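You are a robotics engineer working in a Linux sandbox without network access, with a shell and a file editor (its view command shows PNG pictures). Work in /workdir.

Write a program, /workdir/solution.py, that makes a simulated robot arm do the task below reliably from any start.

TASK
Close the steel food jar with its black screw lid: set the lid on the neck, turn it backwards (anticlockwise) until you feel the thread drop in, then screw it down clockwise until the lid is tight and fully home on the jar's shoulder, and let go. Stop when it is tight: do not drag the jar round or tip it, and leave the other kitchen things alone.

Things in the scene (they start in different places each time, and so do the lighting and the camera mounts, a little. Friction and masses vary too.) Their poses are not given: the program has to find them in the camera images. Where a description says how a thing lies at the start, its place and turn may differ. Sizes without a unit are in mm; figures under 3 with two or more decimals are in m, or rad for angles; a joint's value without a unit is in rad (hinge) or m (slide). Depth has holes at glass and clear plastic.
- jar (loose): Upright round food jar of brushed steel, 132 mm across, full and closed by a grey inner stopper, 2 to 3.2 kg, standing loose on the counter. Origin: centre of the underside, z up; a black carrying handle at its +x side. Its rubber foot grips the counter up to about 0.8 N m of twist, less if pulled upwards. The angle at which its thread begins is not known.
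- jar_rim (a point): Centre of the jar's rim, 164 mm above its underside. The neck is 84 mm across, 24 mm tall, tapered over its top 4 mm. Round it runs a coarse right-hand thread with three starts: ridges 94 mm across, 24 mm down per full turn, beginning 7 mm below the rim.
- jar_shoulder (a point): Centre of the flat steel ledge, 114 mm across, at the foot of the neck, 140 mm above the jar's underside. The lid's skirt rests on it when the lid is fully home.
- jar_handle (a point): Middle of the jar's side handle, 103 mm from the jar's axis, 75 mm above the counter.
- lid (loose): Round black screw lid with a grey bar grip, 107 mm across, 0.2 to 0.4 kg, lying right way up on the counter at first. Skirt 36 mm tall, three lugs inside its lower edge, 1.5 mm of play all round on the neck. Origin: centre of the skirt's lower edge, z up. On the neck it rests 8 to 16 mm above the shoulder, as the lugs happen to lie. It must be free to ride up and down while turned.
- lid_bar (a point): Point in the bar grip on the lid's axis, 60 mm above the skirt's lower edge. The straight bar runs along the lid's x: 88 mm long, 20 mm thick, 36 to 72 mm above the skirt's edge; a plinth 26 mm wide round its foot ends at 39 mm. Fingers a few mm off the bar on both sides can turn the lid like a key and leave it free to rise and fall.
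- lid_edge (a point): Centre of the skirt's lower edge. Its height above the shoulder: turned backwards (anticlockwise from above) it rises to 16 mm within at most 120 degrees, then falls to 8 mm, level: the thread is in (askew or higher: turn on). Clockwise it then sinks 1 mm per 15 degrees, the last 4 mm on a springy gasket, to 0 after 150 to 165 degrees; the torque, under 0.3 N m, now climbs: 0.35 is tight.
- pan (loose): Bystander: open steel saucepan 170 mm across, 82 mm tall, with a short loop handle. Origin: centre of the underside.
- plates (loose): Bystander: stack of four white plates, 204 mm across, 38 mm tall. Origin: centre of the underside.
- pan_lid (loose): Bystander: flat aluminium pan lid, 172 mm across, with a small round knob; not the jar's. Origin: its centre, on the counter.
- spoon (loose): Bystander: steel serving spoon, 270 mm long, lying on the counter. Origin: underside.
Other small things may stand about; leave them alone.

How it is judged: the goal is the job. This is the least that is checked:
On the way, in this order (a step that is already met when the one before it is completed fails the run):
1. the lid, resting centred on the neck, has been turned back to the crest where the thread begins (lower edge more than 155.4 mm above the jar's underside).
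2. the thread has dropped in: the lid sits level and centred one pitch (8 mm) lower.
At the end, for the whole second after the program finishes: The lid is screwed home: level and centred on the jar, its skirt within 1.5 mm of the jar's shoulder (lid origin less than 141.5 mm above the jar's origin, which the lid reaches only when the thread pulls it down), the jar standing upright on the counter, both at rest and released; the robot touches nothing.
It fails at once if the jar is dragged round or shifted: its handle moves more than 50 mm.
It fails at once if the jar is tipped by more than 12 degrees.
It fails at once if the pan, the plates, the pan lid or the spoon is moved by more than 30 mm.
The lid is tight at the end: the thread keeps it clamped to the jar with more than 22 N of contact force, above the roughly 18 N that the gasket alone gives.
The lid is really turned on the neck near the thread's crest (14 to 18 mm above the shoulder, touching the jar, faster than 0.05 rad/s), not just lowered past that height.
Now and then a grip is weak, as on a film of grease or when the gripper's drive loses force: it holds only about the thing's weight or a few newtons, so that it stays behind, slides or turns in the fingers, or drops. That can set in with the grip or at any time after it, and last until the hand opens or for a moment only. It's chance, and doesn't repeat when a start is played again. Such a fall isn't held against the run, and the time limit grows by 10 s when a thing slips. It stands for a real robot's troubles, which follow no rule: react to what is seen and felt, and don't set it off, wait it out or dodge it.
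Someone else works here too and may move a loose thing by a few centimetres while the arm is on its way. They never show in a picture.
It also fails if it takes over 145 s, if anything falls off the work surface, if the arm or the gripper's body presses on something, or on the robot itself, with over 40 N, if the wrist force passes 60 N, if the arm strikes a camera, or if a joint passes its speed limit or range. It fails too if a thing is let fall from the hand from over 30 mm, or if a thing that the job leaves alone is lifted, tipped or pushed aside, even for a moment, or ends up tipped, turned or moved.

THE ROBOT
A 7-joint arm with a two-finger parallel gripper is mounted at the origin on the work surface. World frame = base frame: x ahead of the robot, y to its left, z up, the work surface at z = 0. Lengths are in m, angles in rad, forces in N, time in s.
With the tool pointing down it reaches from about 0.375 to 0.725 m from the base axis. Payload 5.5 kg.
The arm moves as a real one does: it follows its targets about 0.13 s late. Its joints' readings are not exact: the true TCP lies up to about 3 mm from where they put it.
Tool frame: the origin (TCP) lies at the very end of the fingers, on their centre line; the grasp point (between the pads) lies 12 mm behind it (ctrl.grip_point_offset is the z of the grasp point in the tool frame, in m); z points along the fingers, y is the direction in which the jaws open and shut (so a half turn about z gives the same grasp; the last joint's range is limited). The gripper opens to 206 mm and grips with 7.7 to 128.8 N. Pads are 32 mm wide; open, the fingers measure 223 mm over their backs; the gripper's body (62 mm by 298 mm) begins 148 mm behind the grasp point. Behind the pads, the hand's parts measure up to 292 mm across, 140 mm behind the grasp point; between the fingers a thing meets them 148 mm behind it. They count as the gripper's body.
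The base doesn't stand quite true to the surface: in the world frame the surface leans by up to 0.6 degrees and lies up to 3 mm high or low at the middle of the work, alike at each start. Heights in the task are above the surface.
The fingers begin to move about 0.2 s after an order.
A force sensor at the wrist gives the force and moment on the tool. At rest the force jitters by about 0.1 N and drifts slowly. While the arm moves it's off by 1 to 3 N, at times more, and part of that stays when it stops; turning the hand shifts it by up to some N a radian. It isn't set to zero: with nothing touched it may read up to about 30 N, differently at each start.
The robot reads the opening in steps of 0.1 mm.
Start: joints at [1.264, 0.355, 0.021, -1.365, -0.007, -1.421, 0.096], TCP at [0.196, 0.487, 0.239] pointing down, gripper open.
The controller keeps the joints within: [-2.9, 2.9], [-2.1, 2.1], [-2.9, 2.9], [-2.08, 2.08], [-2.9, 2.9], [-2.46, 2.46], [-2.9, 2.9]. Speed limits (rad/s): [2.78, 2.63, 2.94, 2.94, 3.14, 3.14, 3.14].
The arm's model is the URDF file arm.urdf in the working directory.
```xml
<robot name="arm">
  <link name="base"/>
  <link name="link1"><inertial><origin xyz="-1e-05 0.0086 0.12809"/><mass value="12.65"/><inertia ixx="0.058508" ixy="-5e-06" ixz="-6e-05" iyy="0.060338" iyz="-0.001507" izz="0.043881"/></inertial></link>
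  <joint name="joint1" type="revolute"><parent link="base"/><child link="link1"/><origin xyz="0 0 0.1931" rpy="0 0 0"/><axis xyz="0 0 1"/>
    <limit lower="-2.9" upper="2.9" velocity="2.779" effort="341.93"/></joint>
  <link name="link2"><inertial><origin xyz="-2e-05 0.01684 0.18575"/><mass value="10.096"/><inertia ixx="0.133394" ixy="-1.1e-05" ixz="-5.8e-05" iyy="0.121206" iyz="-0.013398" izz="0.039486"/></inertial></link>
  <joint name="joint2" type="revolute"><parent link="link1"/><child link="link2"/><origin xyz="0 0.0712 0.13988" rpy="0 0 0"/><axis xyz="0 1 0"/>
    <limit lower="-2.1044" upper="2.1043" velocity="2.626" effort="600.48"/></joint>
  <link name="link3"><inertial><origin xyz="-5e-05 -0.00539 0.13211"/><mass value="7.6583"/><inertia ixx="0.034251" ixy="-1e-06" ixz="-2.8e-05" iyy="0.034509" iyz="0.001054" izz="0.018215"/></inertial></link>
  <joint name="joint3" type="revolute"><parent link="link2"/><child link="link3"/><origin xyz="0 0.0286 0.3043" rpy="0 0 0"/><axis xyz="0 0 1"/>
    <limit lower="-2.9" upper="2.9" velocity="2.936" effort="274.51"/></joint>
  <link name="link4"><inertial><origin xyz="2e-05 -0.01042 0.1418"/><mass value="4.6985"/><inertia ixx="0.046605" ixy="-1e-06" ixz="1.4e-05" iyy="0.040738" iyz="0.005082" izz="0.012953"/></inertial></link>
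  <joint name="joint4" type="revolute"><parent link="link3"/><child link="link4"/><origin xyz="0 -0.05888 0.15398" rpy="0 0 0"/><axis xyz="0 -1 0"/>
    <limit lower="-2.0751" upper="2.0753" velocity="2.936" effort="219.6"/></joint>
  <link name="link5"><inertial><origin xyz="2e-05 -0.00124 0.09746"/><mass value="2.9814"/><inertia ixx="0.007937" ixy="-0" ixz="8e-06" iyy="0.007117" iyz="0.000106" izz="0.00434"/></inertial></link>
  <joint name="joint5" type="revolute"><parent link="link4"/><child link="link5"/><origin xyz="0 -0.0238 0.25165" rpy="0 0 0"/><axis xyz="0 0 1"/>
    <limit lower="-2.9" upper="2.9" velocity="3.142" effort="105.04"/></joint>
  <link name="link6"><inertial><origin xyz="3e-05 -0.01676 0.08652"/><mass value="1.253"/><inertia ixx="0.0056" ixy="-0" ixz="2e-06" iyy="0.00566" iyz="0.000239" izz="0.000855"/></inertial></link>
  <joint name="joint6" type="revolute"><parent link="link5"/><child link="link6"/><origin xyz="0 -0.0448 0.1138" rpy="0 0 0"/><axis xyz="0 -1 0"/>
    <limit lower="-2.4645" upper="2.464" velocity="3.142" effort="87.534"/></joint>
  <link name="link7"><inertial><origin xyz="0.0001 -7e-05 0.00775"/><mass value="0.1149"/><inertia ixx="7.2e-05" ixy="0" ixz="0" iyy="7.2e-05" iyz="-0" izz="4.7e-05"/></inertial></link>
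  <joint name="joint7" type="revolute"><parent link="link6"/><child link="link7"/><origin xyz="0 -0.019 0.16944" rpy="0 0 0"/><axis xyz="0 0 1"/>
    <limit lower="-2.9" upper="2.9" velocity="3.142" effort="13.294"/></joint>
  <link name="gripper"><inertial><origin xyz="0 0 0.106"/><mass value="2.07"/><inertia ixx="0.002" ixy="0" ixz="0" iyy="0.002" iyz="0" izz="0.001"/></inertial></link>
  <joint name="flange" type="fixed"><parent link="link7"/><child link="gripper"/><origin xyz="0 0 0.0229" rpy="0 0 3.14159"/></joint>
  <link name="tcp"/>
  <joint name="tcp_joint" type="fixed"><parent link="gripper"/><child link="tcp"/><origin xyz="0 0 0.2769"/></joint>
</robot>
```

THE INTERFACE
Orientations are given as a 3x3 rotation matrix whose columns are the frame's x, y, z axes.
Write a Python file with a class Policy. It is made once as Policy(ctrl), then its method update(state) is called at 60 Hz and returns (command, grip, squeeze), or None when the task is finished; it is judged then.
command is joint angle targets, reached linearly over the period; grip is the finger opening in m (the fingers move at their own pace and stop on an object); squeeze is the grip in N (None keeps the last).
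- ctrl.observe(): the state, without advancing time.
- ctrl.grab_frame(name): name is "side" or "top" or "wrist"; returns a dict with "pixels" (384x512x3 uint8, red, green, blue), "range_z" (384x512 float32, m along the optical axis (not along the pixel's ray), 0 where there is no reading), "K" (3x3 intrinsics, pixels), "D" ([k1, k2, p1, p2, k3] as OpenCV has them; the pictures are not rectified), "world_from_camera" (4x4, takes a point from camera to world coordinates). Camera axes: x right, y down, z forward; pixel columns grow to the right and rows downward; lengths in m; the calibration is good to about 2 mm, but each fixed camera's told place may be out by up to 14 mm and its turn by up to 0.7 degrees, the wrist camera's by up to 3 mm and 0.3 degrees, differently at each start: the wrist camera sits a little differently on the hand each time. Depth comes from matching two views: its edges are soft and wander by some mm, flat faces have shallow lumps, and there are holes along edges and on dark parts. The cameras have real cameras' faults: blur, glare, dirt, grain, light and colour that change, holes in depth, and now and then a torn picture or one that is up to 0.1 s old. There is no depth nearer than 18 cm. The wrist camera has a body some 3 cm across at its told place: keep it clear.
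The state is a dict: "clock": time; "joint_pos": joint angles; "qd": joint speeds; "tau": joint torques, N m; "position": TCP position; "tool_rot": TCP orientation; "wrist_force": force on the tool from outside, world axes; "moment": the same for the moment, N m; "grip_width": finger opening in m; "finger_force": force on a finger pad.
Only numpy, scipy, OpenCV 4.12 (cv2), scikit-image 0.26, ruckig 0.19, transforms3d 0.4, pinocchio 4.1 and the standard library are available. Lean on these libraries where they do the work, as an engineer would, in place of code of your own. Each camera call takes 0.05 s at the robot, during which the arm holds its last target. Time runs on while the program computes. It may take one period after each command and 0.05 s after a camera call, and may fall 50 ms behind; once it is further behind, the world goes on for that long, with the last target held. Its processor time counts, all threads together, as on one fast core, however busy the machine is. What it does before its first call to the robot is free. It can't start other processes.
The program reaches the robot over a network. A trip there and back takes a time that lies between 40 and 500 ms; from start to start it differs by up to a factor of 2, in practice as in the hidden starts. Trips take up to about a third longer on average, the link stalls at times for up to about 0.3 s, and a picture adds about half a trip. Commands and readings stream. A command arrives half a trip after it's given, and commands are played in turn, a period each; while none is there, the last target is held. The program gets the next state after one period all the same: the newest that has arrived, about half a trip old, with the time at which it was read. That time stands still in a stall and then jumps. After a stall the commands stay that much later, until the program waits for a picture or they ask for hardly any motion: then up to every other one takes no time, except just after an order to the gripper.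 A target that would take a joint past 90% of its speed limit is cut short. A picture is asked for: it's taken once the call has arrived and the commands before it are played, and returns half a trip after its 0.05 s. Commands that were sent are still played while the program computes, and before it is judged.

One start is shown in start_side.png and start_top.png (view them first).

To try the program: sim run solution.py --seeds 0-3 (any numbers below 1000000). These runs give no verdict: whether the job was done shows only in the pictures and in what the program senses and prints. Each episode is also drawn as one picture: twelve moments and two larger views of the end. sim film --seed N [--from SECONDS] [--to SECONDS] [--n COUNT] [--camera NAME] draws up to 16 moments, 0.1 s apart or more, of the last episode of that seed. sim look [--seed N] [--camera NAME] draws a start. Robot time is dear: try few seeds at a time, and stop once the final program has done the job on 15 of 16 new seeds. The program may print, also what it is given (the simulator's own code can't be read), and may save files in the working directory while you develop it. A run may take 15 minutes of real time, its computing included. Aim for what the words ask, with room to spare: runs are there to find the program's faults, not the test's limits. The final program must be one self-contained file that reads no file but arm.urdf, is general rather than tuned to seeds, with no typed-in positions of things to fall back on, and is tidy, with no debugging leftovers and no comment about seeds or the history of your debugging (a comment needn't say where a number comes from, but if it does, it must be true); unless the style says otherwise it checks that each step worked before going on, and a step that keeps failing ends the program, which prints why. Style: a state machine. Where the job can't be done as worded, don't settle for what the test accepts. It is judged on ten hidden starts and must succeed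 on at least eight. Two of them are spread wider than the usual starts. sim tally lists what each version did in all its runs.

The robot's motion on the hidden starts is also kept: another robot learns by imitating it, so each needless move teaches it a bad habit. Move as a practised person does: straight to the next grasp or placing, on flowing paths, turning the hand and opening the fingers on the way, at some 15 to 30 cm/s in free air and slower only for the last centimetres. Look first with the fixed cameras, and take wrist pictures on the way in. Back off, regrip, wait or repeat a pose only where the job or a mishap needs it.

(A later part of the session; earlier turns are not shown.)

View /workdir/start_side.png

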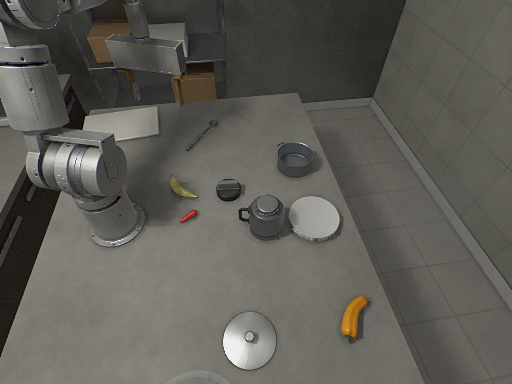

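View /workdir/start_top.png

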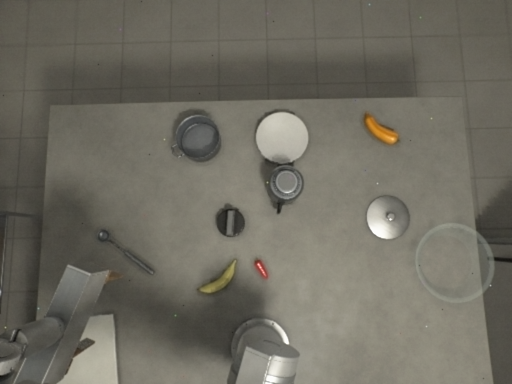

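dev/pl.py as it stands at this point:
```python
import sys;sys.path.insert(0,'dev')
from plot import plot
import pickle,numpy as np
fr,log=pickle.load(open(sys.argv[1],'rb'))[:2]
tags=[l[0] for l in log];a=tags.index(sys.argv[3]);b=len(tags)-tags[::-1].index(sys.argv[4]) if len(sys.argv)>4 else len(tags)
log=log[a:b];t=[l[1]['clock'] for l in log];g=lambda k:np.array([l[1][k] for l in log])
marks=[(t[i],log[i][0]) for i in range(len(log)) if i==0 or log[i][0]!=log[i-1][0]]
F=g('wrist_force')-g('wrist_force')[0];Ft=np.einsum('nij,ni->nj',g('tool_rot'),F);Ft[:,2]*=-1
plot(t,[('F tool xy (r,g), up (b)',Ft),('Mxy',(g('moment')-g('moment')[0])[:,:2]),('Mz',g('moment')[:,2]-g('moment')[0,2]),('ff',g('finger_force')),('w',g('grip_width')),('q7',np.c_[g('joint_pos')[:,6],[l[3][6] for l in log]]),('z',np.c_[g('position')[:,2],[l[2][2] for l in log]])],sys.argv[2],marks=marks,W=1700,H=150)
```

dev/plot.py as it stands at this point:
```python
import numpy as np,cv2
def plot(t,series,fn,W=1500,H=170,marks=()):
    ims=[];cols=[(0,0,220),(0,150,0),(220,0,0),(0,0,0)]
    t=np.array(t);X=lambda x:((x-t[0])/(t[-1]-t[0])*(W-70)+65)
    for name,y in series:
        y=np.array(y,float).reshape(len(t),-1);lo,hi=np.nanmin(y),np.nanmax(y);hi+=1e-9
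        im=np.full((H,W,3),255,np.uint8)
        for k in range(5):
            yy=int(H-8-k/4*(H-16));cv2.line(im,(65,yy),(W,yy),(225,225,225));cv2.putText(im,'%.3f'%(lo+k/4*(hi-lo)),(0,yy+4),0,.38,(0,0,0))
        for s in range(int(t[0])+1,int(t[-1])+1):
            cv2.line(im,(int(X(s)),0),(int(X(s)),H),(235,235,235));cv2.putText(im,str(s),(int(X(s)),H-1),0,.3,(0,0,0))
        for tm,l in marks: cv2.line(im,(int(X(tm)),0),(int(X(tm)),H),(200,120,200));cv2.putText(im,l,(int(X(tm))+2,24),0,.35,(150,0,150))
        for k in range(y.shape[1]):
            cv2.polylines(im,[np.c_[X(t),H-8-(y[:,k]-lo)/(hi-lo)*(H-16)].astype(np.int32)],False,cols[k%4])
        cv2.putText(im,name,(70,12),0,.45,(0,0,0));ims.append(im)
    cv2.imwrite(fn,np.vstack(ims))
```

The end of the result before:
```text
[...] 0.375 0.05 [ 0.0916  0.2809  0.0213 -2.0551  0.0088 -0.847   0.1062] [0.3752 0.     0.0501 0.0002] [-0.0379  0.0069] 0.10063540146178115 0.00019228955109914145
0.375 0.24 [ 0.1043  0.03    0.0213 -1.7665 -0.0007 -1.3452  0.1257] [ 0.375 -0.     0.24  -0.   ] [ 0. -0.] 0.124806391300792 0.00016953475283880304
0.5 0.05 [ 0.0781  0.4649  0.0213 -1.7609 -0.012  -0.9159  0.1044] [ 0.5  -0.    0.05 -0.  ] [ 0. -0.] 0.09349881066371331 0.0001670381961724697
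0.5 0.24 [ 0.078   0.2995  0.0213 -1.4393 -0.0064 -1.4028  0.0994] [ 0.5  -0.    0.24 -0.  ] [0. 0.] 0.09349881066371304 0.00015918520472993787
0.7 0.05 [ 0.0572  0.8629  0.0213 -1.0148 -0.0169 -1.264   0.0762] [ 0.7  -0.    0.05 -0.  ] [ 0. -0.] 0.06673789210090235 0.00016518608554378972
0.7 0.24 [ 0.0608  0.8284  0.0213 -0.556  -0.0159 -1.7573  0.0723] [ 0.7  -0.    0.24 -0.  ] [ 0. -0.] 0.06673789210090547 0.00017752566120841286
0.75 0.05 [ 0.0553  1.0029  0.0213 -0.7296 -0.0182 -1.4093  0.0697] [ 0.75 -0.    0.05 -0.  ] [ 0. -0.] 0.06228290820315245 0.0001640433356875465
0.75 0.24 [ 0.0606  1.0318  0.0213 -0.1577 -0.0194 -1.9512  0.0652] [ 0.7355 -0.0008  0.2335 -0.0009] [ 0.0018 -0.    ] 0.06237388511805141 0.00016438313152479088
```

```bash
cd /workdir; cat solution.py dev/tail.py > dev/x3.py; sim run dev/x3.py --seeds 0-2
```

```text
seed 0: ran (27.48 s, 0.37 s of it while the program computed)
  peaks (forces smoothed over 0.04 s; joint_speed as a share of its limit): {'wrist_N': 21.67, 'joint_speed': 0.39}
  printed:
      0.0 s  SURVEY
      0.0 s  REACH
      4.8 s  GRASP
      7.2 s  CARRY
      9.3 s  AIM
      9.6 s  SET_ON
     14.7 s  lid 13.4 mm above the shoulder, 0.8 mm off centre, tilted 0.6 deg
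     14.7 s  TURN_BACK
     17.1 s  lid 8.9 mm above the shoulder, 0.9 mm off centre, tilted 1.1 deg
     17.1 s  the thread dropped in, felt and seen
     17.1 s  SCREW
     23.7 s  tight: 0.39 N m after 166 deg
     23.9 s  LET_GO
     25.3 s  lid -1.3 mm above the shoulder, 1.3 mm off centre, tilted 0.6 deg
     25.3 s  done: the lid is tight and home
    log 501_484 bias [-0.0016      0.00103957  0.        ] hang [ 0.0016746   0.00122844 -0.05111434]
seed 1: ran (27.92 s, 0.36 s of it while the program computed)
  peaks (forces smoothed over 0.04 s; joint_speed as a share of its limit): {'wrist_N': 17.24, 'joint_speed': 0.32}
  printed:
      0.0 s  SURVEY
      0.0 s  REACH
      3.5 s  GRASP
      5.9 s  CARRY
      7.8 s  AIM
      8.2 s  SET_ON
     14.2 s  lid 12.3 mm above the shoulder, 0.4 mm off centre, tilted 0.9 deg
     14.2 s  TURN_BACK
     17.7 s  lid 10.1 mm above the shoulder, 1.6 mm off centre, tilted 0.5 deg
     17.7 s  the thread dropped in, felt and seen
     17.7 s  SCREW
     24.2 s  tight: 0.41 N m after 165 deg
     24.3 s  LET_GO
     25.8 s  lid -0.2 mm above the shoulder, 0.9 mm off centre, tilted 0.8 deg
     25.8 s  done: the lid is tight and home
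    log 481_587 bias [-0.0014     -0.00089508  0.        ] hang [ 0.00144933  0.00019521 -0.05036483]
seed 2: ran (26.43 s, 0.37 s of it while the program computed)
  peaks (forces smoothed over 0.04 s; joint_speed as a share of its limit): {'wrist_N': 15.99, 'joint_speed': 0.32}; upsets: ['lid was moved 19 mm at 3.3 s']
  printed:
      0.0 s  SURVEY
      0.0 s  REACH
      3.9 s  GRASP
      6.2 s  CARRY
      7.8 s  AIM
      8.1 s  SET_ON
     13.1 s  lid 11.5 mm above the shoulder, 0.4 mm off centre, tilted 0.9 deg
     13.1 s  TURN_BACK
     16.4 s  lid 8.7 mm above the shoulder, 0.9 mm off centre, tilted 0.8 deg
     16.4 s  the thread dropped in, felt and seen
     16.4 s  SCREW
     22.8 s  tight: 0.39 N m after 167 deg
     23.0 s  LET_GO
     24.4 s  lid -1.0 mm above the shoulder, 1.4 mm off centre, tilted 0.4 deg
     24.4 s  done: the lid is tight and home
    log 548_427 bias [-0.0014      0.00239015  0.        ] hang [ 0.00114271  0.00106186 -0.05076932]
seed 0 drawn, picture: /workdir/pics/film_15_0.png
seed 1 drawn, picture: /workdir/pics/film_15_1.png
seed 2 drawn, picture: /workdir/pics/film_15_2.png
3 run
```

```bash
cd /workdir; python dev/pl.py data/g_501_484.pkl pics/a.png SET_ON; python dev/pl.py data/g_481_587.pkl pics/b.png SET_ON;python dev/pl.py data/g_548_427.pkl pics/c.png SET_ON
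```

View /workdir/pics/a.png

View /workdir/pics/b.png

View /workdir/pics/film_15_2.png

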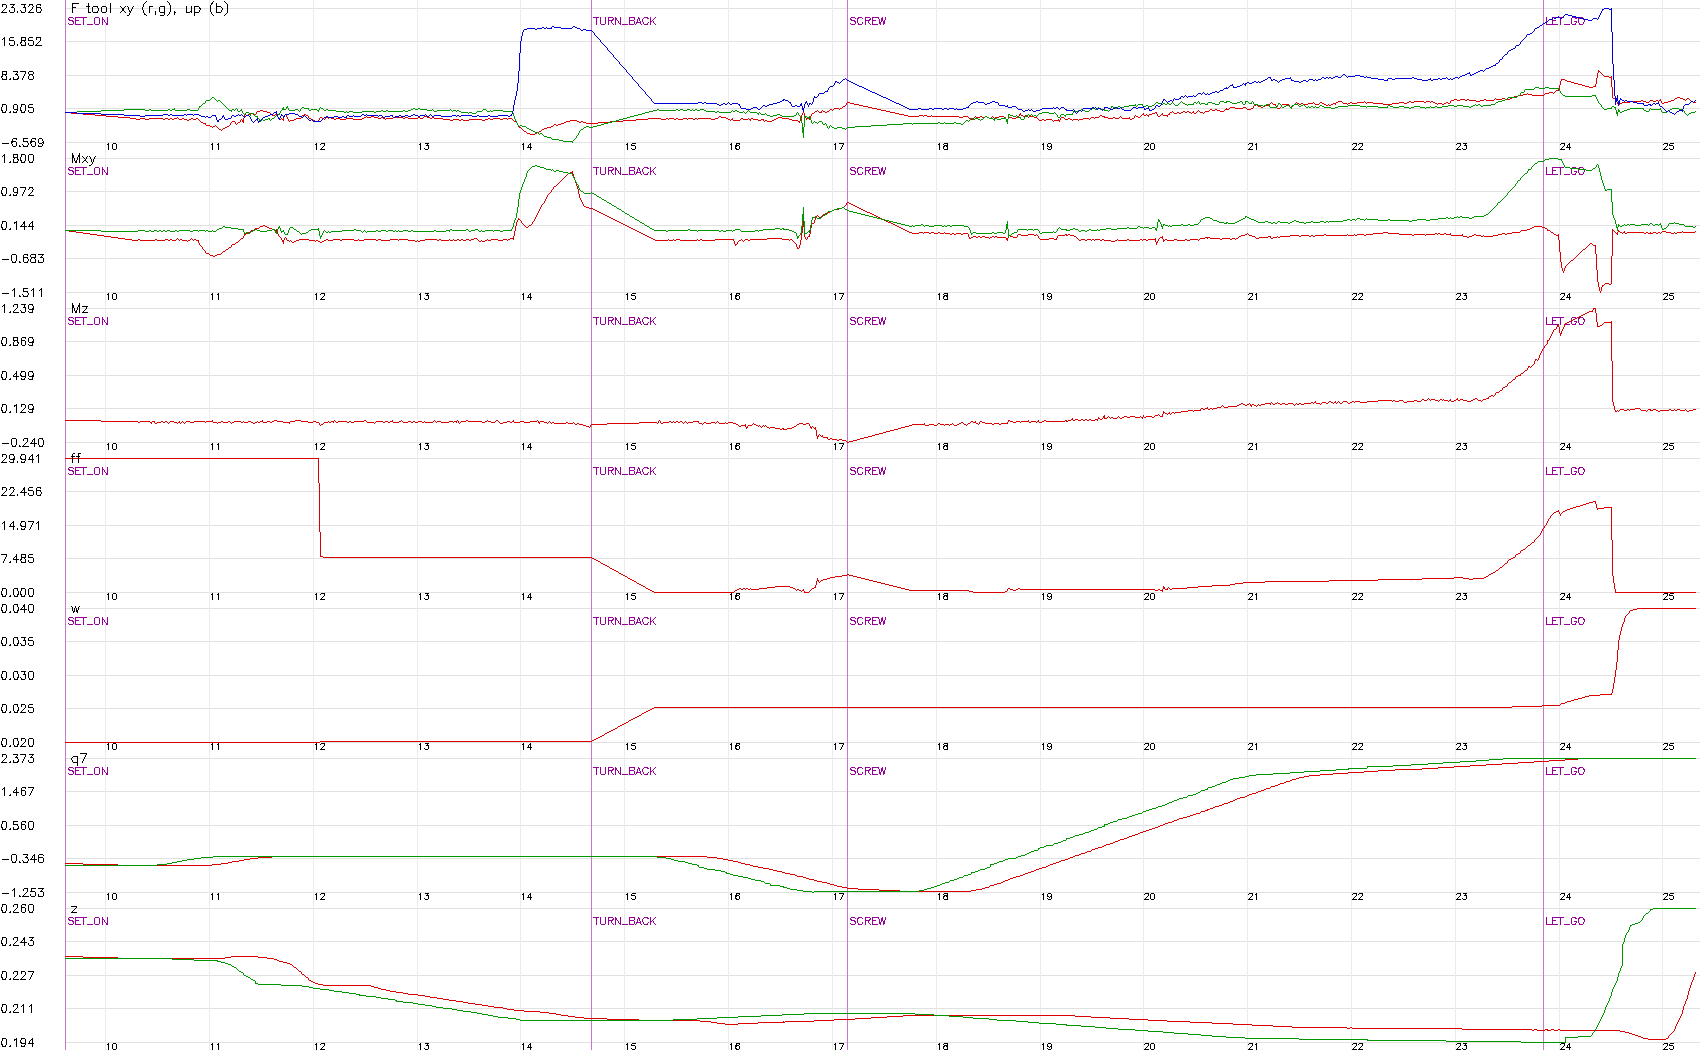

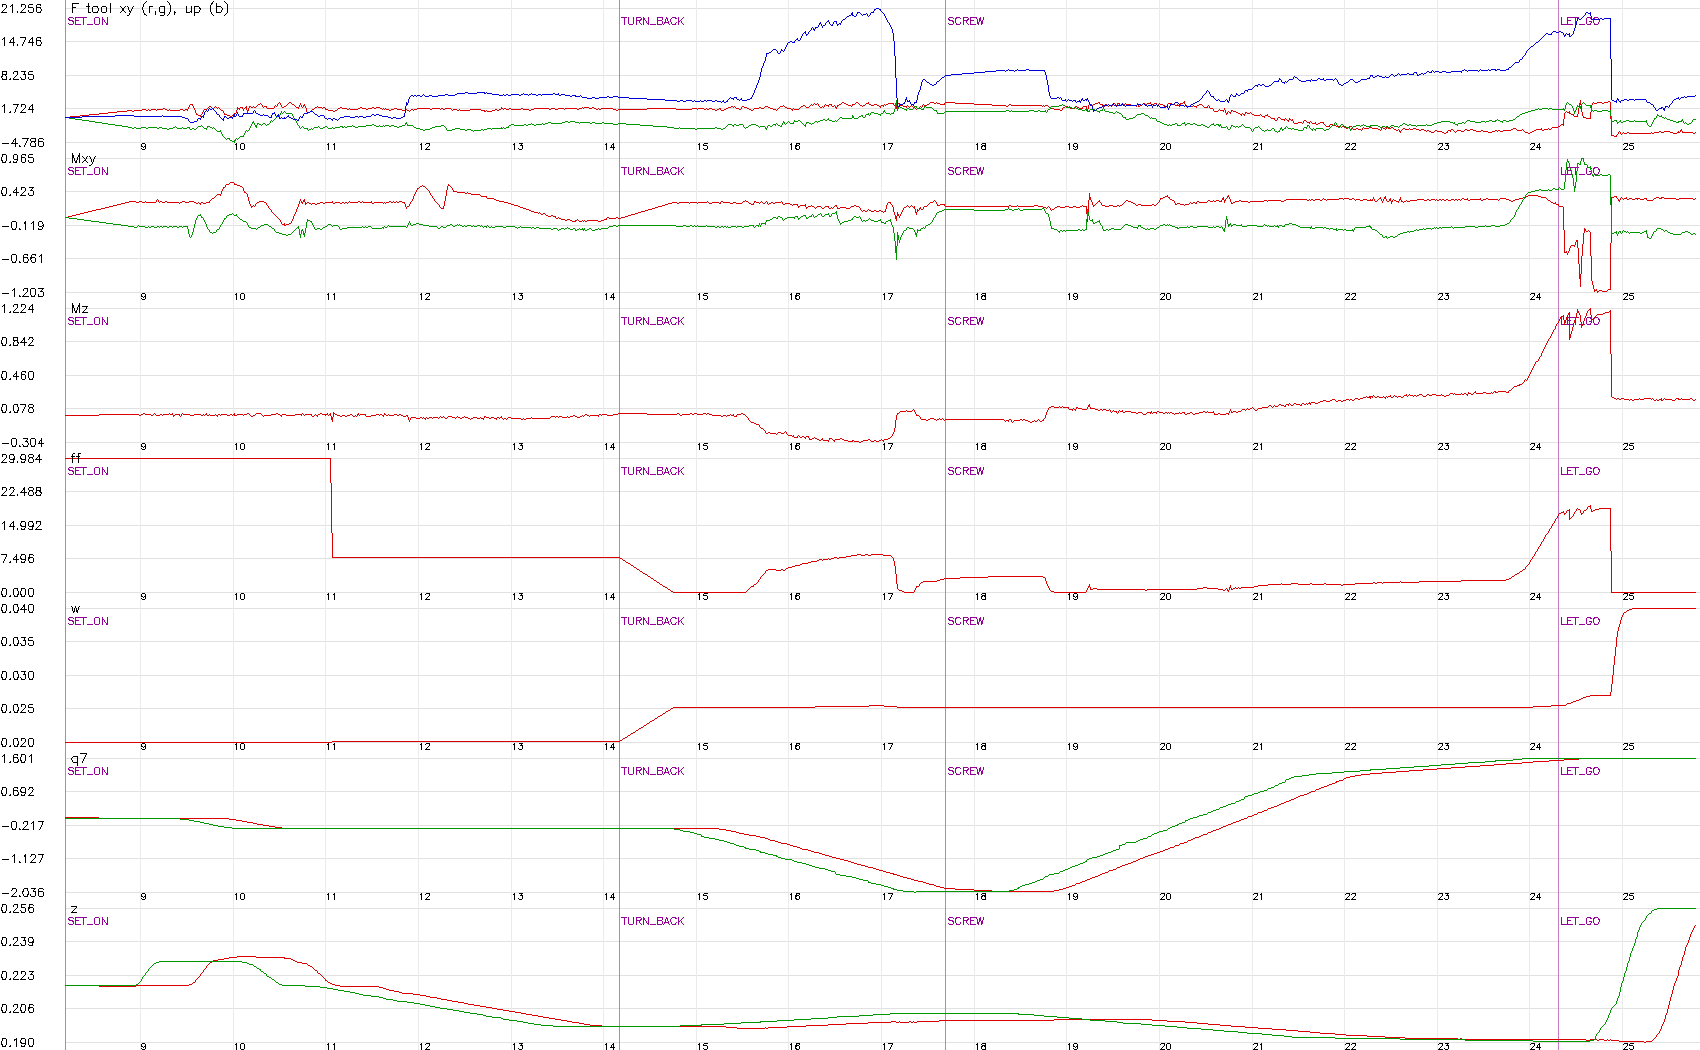

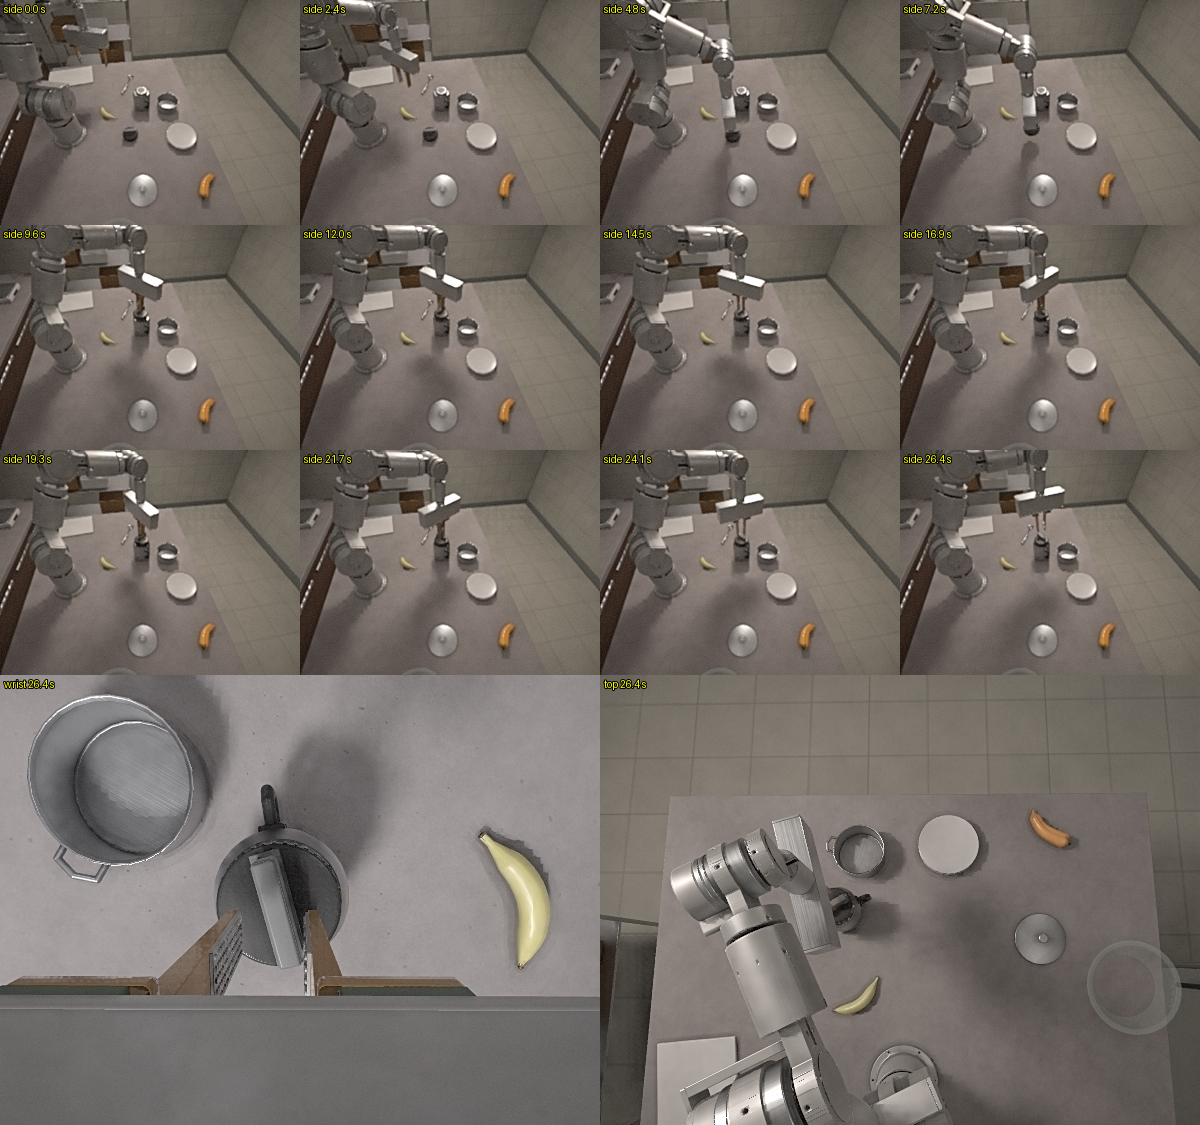

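```bash
cd /workdir; cat > dev/pl2.py <<'E'
import sys;sys.path.insert(0,'dev')
from plot import plot
import pickle,numpy as np
fr,log=pickle.load(open(sys.argv[1],'rb'))[:2]
tags=[l[0] for l in log];a=tags.index(sys.argv[3])
log=log[a:];t=np.arange(len(log))/60;g=lambda k:np.array([l[1][k] for l in log])
marks=[(t[i],log[i][0]) for i in range(len(log)) if i==0 or log[i][0]!=log[i-1][0]]
Q=np.array([l[3] for l in log]);q=g('joint_pos');P=np.array([l[2] for l in log])
plot(t,[('q1',np.c_[q[:,0],Q[:,0]]),('q2',np.c_[q[:,1],Q[:,1]]),('q4',np.c_[q[:,3],Q[:,3]]),('q6',np.c_[q[:,5],Q[:,5]]),('x',np.c_[g('position')[:,0],P[:,0]]),('y',np.c_[g('position')[:,1],P[:,1]]),('z',np.minimum(np.c_[g('position')[:,2],P[:,2]],.215)),('tau2,4',g('tau')[:,[1,3]]-g('tau')[0,[1,3]])],sys.argv[2],marks=marks,W=1500,H=150)
E
python dev/pl2.py data/g_501_484.pkl pics/a.png TURN_BACK; python dev/pl2.py data/g_481_587.pkl pics/b.png TURN_BACK
```

View /workdir/pics/a.png

View /workdir/pics/b.png

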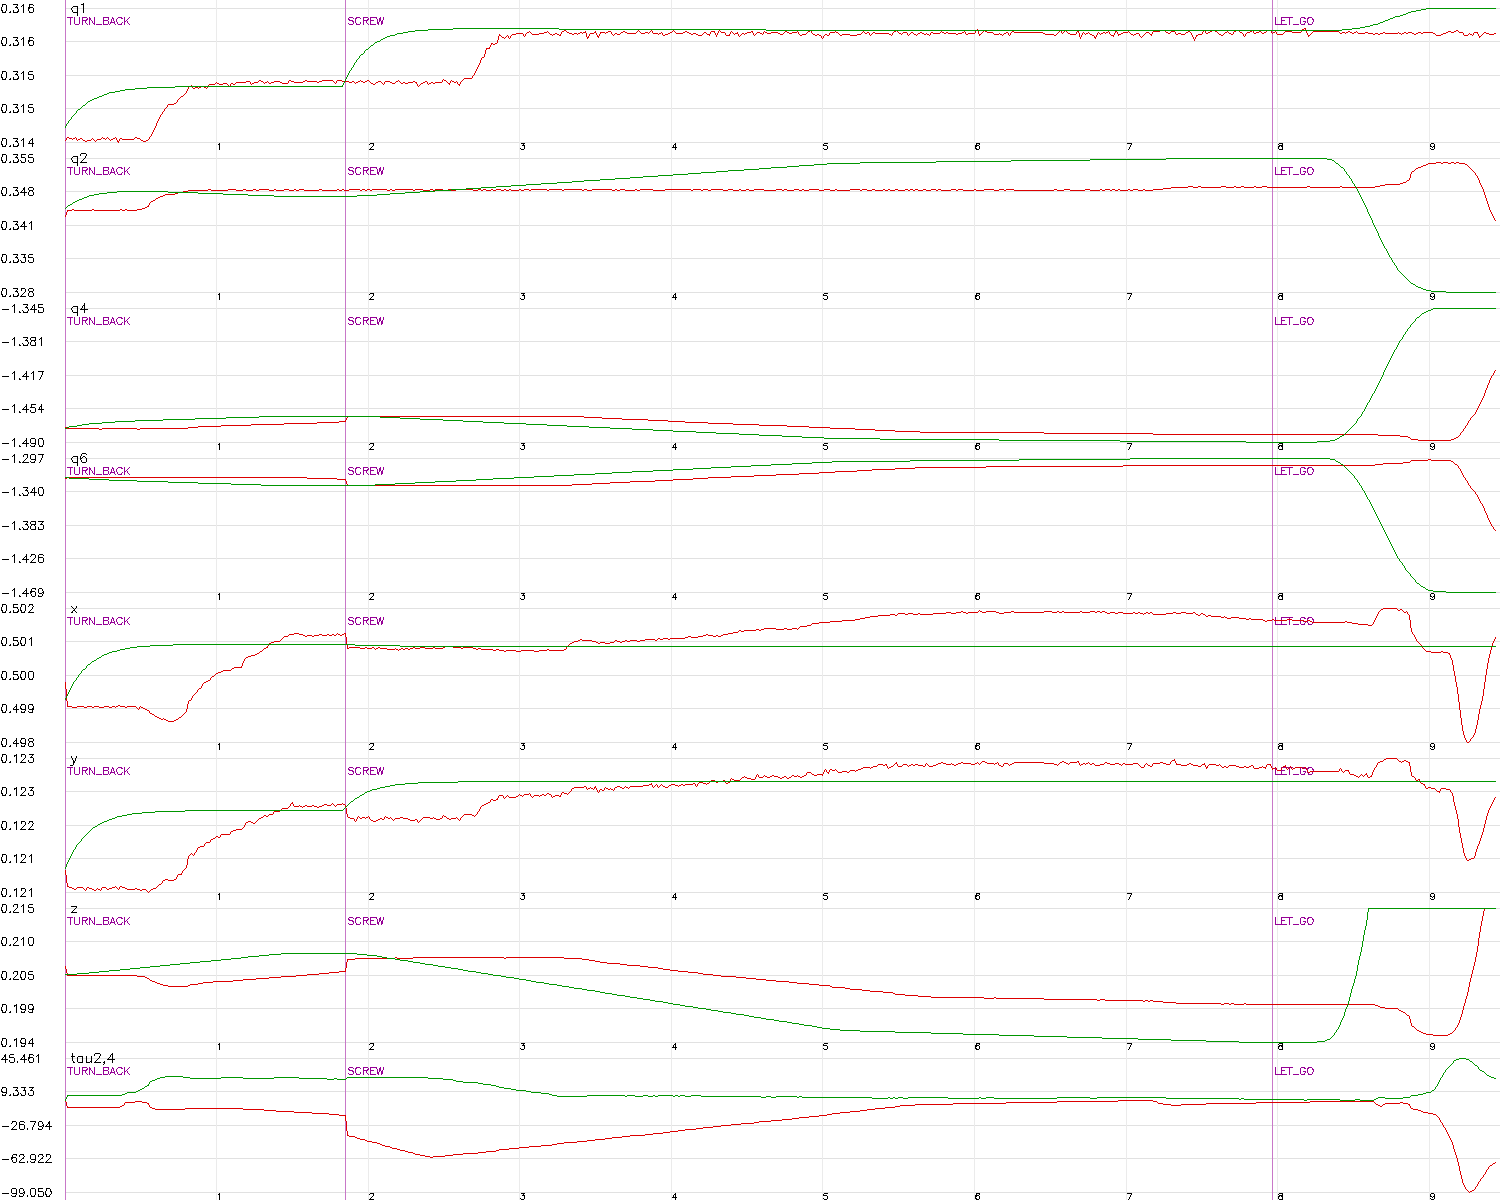

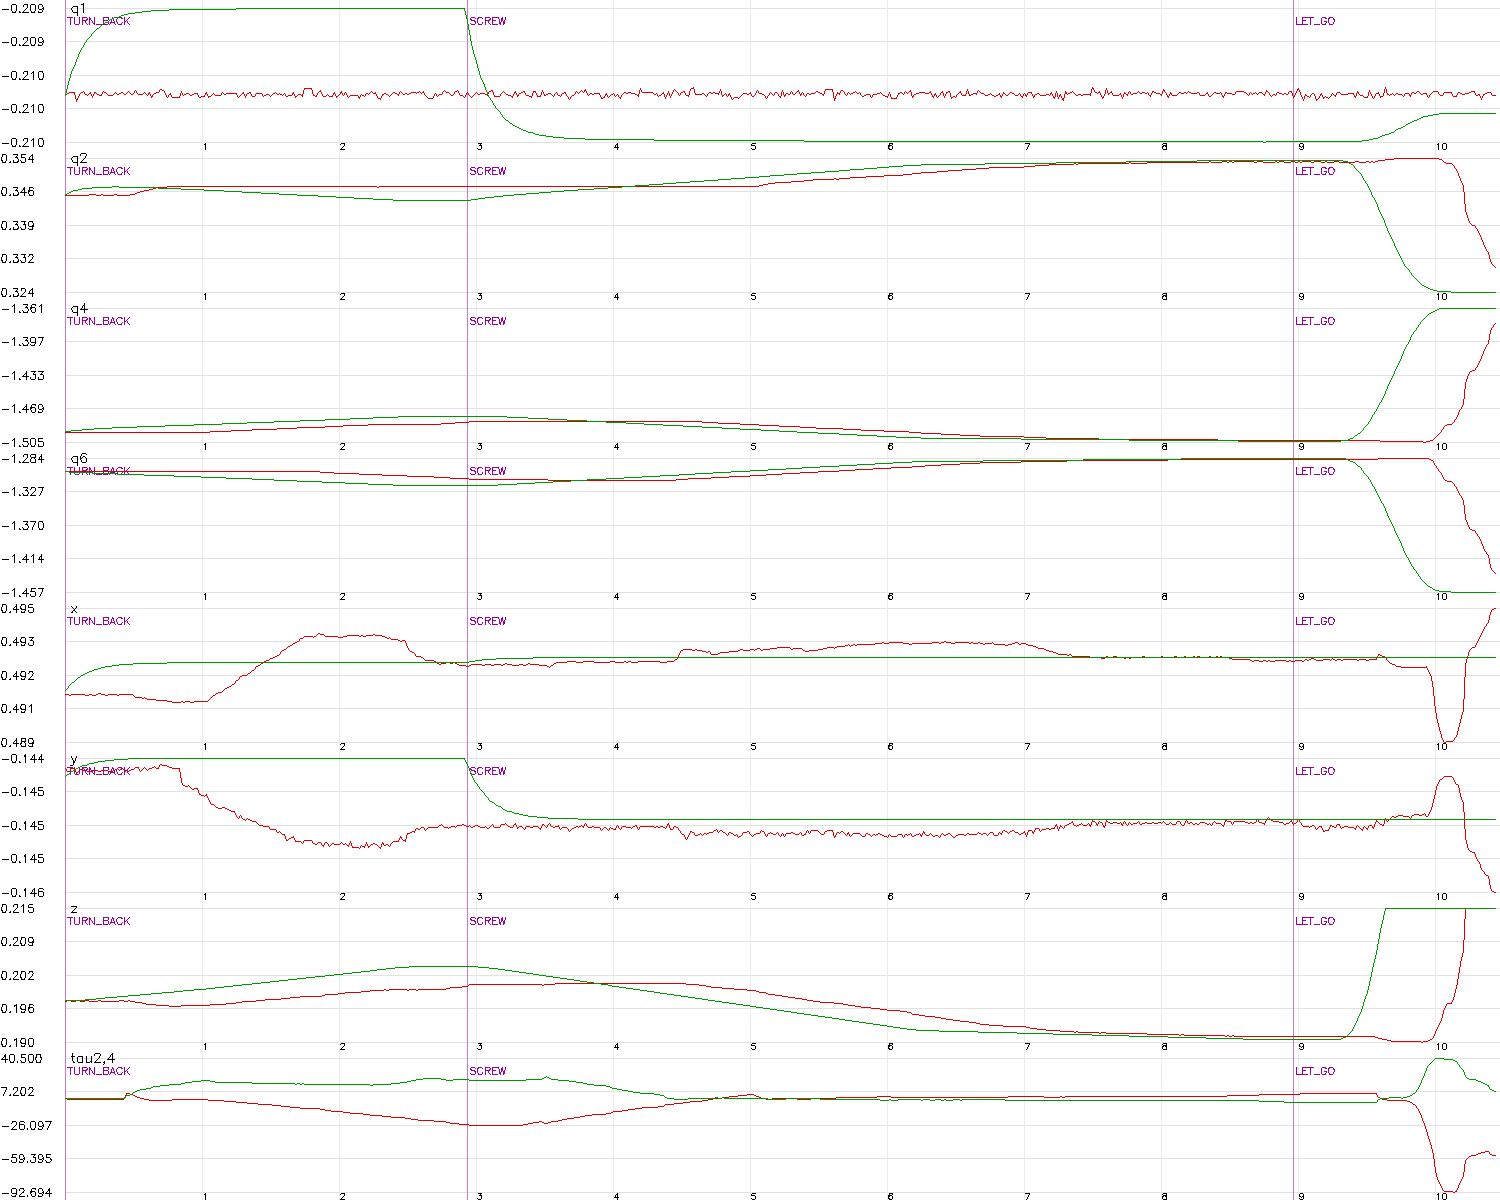

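```bash
cd /workdir; cat > dev/t7.py <<'E'
import pickle,numpy as np,sys
np.set_printoptions(precision=1,suppress=True,linewidth=170)
for f in sys.argv[1:]:
    fr,log=pickle.load(open(f,'rb'));L=[l for l in log if l[0]=='SET_ON'];print(f)
    for l in L[50::12]:
        s=l[1];print(round(s['clock'],2),(s['position']-l[2][:3])*1e3,round(s['position'][2]*1e3,1),'tilt',s['tool_rot'][:2,2]*573,'F',s['wrist_force']-L[55][1]['wrist_force'],'M',10*(s['moment']-L[55][1]['moment']))
E
python dev/t7.py data/g_*
```

```text
data/g_481_587.pkl
9.72 [-25.8  66.   -1.9] 227.5 tilt [ 0.7 -0. ] F [-0.2 -0.6 -0. ] M [-1.   0.7 -0.1]
9.93 [-43.2 111.6   1.6] 230.9 tilt [2.6 0.5] F [-1.7  1.7 -1.2] M [ 1.9  2.4 -0. ]
10.11 [-41.3 106.1   2.7] 231.8 tilt [3.  0.6] F [-0.9  1.2 -0.5] M [ 1.2  1.7 -0.1]
10.32 [-20.8  54.7   7.4] 231.5 tilt [3.1 1. ] F [ 0.  -1.2 -0.6] M [-0.8  1.2 -0.2]
10.52 [-4.2 13.3 13.3] 231.3 tilt [3.7 1.3] F [ 0.8 -3.4 -1.2] M [-4.2 -0.2 -0.2]
10.72 [ 0.5  0.8 11.5] 228.8 tilt [1.7 1.9] F [ 0.7  0.  -0.9] M [-0.4 -0.8 -0. ]
10.93 [-0.9 -0.1  6.6] 223.5 tilt [0.4 0.7] F [ 0.  -0.6 -1.1] M [-1.1  0.5 -0. ]
11.12 [-1.6 -0.1  2. ] 217.4 tilt [-1.4  0.6] F [-0.4 -0.3 -1.9] M [-1.   1.1 -0.1]
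11.3 [-0.6  0.1  3.3] 217.1 tilt [-0.6  0.2] F [-0.5 -0.6 -1.2] M [-1.   0.7 -0.2]
11.49 [ 0.4 -0.   5. ] 217.2 tilt [ 0.6 -0.1] F [-0.1 -0.7 -0.9] M [-0.9  0.7 -0.1]
11.68 [ 0.3 -0.   4.9] 215.5 tilt [ 0.3 -0.1] F [-0.4 -0.8 -1.3] M [-1.  1. -0.]
11.93 [0.1 0.1 4.3] 213.3 tilt [0.1 0. ] F [-0.3 -0.8  3. ] M [-0.8  1.2 -0.3]
12.12 [0.2 0.  4.5] 212.0 tilt [ 0.3 -0. ] F [-0.3 -0.1  3. ] M [ 0.8  0.9 -0.3]
12.31 [0.1 0.  4.4] 210.3 tilt [ 0.1 -0.1] F [-0.4  0.3  3.3] M [ 1.5  1.1 -0.3]
12.51 [ 0.  -0.   4.4] 208.6 tilt [ 0.  -0.1] F [-0.6  0.1  3.6] M [ 0.5  1.  -0.4]
12.71 [0.  0.  4.4] 207.0 tilt [ 0. -0.] F [-0.6 -0.1  3.6] M [-0.   1.  -0.3]
12.9 [0.  0.  4.4] 205.5 tilt [ 0. -0.] F [-0.1 -0.2  3.1] M [-0.8  1.  -0.4]
13.13 [0.  0.  4.2] 203.6 tilt [ 0. -0.] F [-0.3 -0.9  3.4] M [-2.   0.8 -0.5]
13.32 [ 0.  -0.   4.2] 202.1 tilt [ 0.1 -0. ] F [-0.1 -0.9  3.1] M [-2.9  0.7 -0.5]
13.53 [0.  0.  3.1] 200.4 tilt [ 0. -0.] F [-0.1 -1.2  3.1] M [-3.5  0.4 -0.3]
13.7 [0.1 0.1 1.8] 199.1 tilt [0.1 0. ] F [-0.2 -1.4  2.8] M [-4.1  0.3 -0.2]
13.86 [-0.   0.   0.6] 197.9 tilt [-0.1  0. ] F [-0.1 -1.1  2.5] M [-4.   0.5 -0.1]
14.06 [-0.1  0.1 -0. ] 197.3 tilt [-0.1  0. ] F [-0.2 -1.   2.6] M [-3.6  0.9 -0.1]
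data/g_501_484.pkl
11.13 [  -8.1 -102.6    2.4] 235.4 tilt [ 0.3 -0. ] F [-0.5 -2.   0.2] M [-1.7  0.4 -0.1]
11.36 [ -1.1 -41.5   9.8] 236.2 tilt [5.2 1.6] F [0.9 1.1 0.3] M [ 2.7 -1.2 -0. ]
11.53 [ 1.  -7.5 13.5] 235.7 tilt [4.9 2.1] F [ 0.6  3.  -0.2] M [ 4.7 -0.8 -0. ]
11.72 [ 0.5  0.3 11.2] 233.2 tilt [1.8 1.2] F [ 0.7  0.2 -0.1] M [ 1.  -0.7 -0.1]
11.95 [-0.5  0.   4. ] 225.2 tilt [-0.3  0.5] F [ 1.3  0.3 -0.5] M [ 1.1 -0.7 -0.1]
12.14 [-1.  -0.1  2.2] 221.8 tilt [-1.2  0.2] F [ 0.7  0.4 -0.2] M [ 1.  -0.9  0. ]
12.35 [-0.3  0.1  3.8] 221.8 tilt [-0.4  0.5] F [0.4 0.7 0. ] M [ 1.1 -0.5  0. ]
12.53 [0.7 0.5 5.2] 221.6 tilt [0.8 0.9] F [0.7 0.7 0.2] M [ 1.2 -0.9 -0.1]
12.76 [-0.2  0.2  4.1] 219.0 tilt [-0.3  0.5] F [0.5 0.7 0.2] M [ 1.  -0.6  0.1]
12.95 [0.  0.  4.3] 217.5 tilt [-0.1  0.3] F [0.7 0.2 0.2] M [ 0.8 -0.7 -0.1]
13.15 [ 0.1 -0.2  4.3] 216.0 tilt [0.  0.2] F [0.9 0.4 0.1] M [ 1.1 -0.8 -0.1]
13.35 [-0.  -0.2  4.3] 214.4 tilt [-0.1  0.1] F [0.4 0.2 0.3] M [ 1.1 -0.7 -0. ]
13.55 [ 0.  -0.1  4.3] 212.8 tilt [-0.   0.1] F [0.1 0.8 0. ] M [ 1.3 -0.7  0. ]
13.72 [ 0.1 -0.4  4.6] 211.4 tilt [ 0.  -0.2] F [ 0.4  0.4 -0. ] M [ 1.2 -0.6 -0.1]
13.96 [ 0.1 -0.4  4.3] 209.6 tilt [ 0.  -0.2] F [-1.6  2.   4.9] M [ 5.1  3.  -0.1]
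14.16 [ 0.3 -0.3  4.4] 209.0 tilt [ 0.4 -0.1] F [-4.8  2.6 19.6] M [ 7.3 15.2  0.2]
14.29 [ 0.5 -0.2  3.5] 208.1 tilt [0.9 0.2] F [-4.5  4.5 19.7] M [13.  14.2 -0.2]
14.55 [0.7 0.  1.5] 206.1 tilt [1.1 0.2] F [-3.2  4.2 19.6] M [13.1 10.5 -0.2]
data/g_548_427.pkl
9.47 [-19.9 -61.9   4.1] 234.0 tilt [0.  0.7] F [-0.5 -1.7  0.2] M [-2.5  0.5  0.1]
9.62 [ -7.8 -23.4   9.2] 232.3 tilt [0.4 1.6] F [-0.6 -0.   0.2] M [ 0.5 -0.7  0.1]
9.85 [-0.1  3.1 10.5] 230.0 tilt [-0.   1.8] F [-0.2  0.3  0.3] M [ 0.6 -0.8 -0. ]
10.07 [-2.4  2.   8.4] 227.8 tilt [-2.8  0.5] F [-1.7 -1.9  0.7] M [-2.3  1.7 -0.1]
10.28 [-2.3  0.8  2.7] 221.2 tilt [-1.9 -0.3] F [-1.1 -1.6 -0.3] M [-1.9  0.4  0.1]
10.47 [-0.8  0.1  3.2] 220.1 tilt [-0.3  0.1] F [-1.  -1.6  0.4] M [-1.8  0.1  0. ]
10.68 [0.3 0.2 4.8] 220.1 tilt [0.9 0.5] F [-0.7 -1.3  0.4] M [-2.   0.5 -0. ]
10.87 [0.3 0.2 4.6] 218.3 tilt [0.6 0.3] F [-1.1 -1.7  0.4] M [-1.8  0.3  0. ]
11.06 [-0.1 -0.   4. ] 216.1 tilt [-0.2 -0. ] F [-0.9 -1.8  0.4] M [-1.9  0.3 -0.1]
11.28 [0. 0. 4.] 214.5 tilt [0. 0.] F [-0.9 -1.3  1. ] M [-2.   0.2 -0.1]
11.47 [-0.   0.1  3.9] 212.8 tilt [-0.  0.] F [-1.1 -1.8  0.7] M [-2.   0.3  0. ]
11.67 [0. 0. 4.] 211.3 tilt [0. 0.] F [-0.9 -1.6  0.4] M [-1.8  0.3 -0.1]
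11.85 [0.  0.  4.1] 209.8 tilt [0. 0.] F [-0.4 -1.5  0.9] M [-1.3 -0.4  0.1]
12.07 [0.  0.1 3.9] 208.0 tilt [0.  0.1] F [-0.2 -1.3  0.6] M [-0.7 -1.  -0. ]
12.22 [0.  0.1 4.4] 206.9 tilt [0.  0.1] F [-0.1 -1.2  0.7] M [-0.4 -1.2  0. ]
12.47 [0.1 0.2 4. ] 204.9 tilt [0.1 0.1] F [-1.4  0.1 12.7] M [ 1.9  2.9 -0.1]
12.64 [0.3 0.2 4.1] 204.5 tilt [0.5 0.3] F [-4.9 -0.4 19.4] M [ 2.5 12.  -0.3]
12.86 [0.5 0.4 2.7] 203.1 tilt [1.1 0.6] F [-4.5  1.3 19.5] M [ 7.  10.9 -0.4]
13.07 [0.6 0.5 1.5] 201.9 tilt [1.1 0.7] F [-3.7  1.9 19. ] M [ 8.6  9.4 -0.3]
```

```bash
cd /workdir; sim film --seed 1 --from 11.0 --to 14.8 --n 12 --camera wrist; python - <<'E'
import pickle,numpy as np
np.set_printoptions(precision=2,suppress=True,linewidth=170)
fr,log=pickle.load(open('data/g_481_587.pkl','rb'))
for l in log:
    s=l[1]
    if 11.75<s['clock']<12.0: print(s['clock'],s['wrist_force'],s['moment'],s['finger_force'],s['grip_width'])
E
```

```text
picture: /workdir/pics/part_0_1.png
11.7583 [ 0.92 -7.11 -6.77] [-0.02  0.04 -0.11] 7.698188871145248 0.019992
11.775 [ 0.75 -7.06 -6.87] [-0.02  0.03 -0.12] 7.6980507373809814 0.019992
11.7917 [ 0.74 -7.13 -6.8 ] [-0.01  0.04 -0.1 ] 7.699528634548187 0.019992
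11.85 [ 0.6  -7.46 -6.39] [-0.02  0.04 -0.13] 7.698618024587631 0.019992
11.8667 [ 0.83 -7.97 -3.81] [-0.12  0.02 -0.12] 7.700618505477905 0.019992
11.8833 [ 0.59 -7.47 -4.12] [-0.09  0.04 -0.12] 7.702437937259674 0.019992
11.9083 [ 0.42 -7.5  -2.83] [-0.08  0.12 -0.18] 7.654750943183899 0.019992
11.925 [ 0.86 -7.43 -2.42] [-0.01  0.06 -0.14] 7.701527774333954 0.019992
11.9417 [ 0.66 -7.16 -2.61] [ 0.03  0.07 -0.14] 7.6994651556015015 0.019992
11.9583 [ 0.79 -6.97 -2.31] [ 0.1   0.08 -0.14] 7.700179070234299 0.019992
11.975 [ 0.67 -6.93 -2.52] [ 0.15  0.09 -0.15] 7.700608670711517 0.019992
11.9917 [ 0.87 -6.78 -2.44] [ 0.2   0.08 -0.15] 7.6999059319496155 0.019992
```

View /workdir/pics/part_0_1.png

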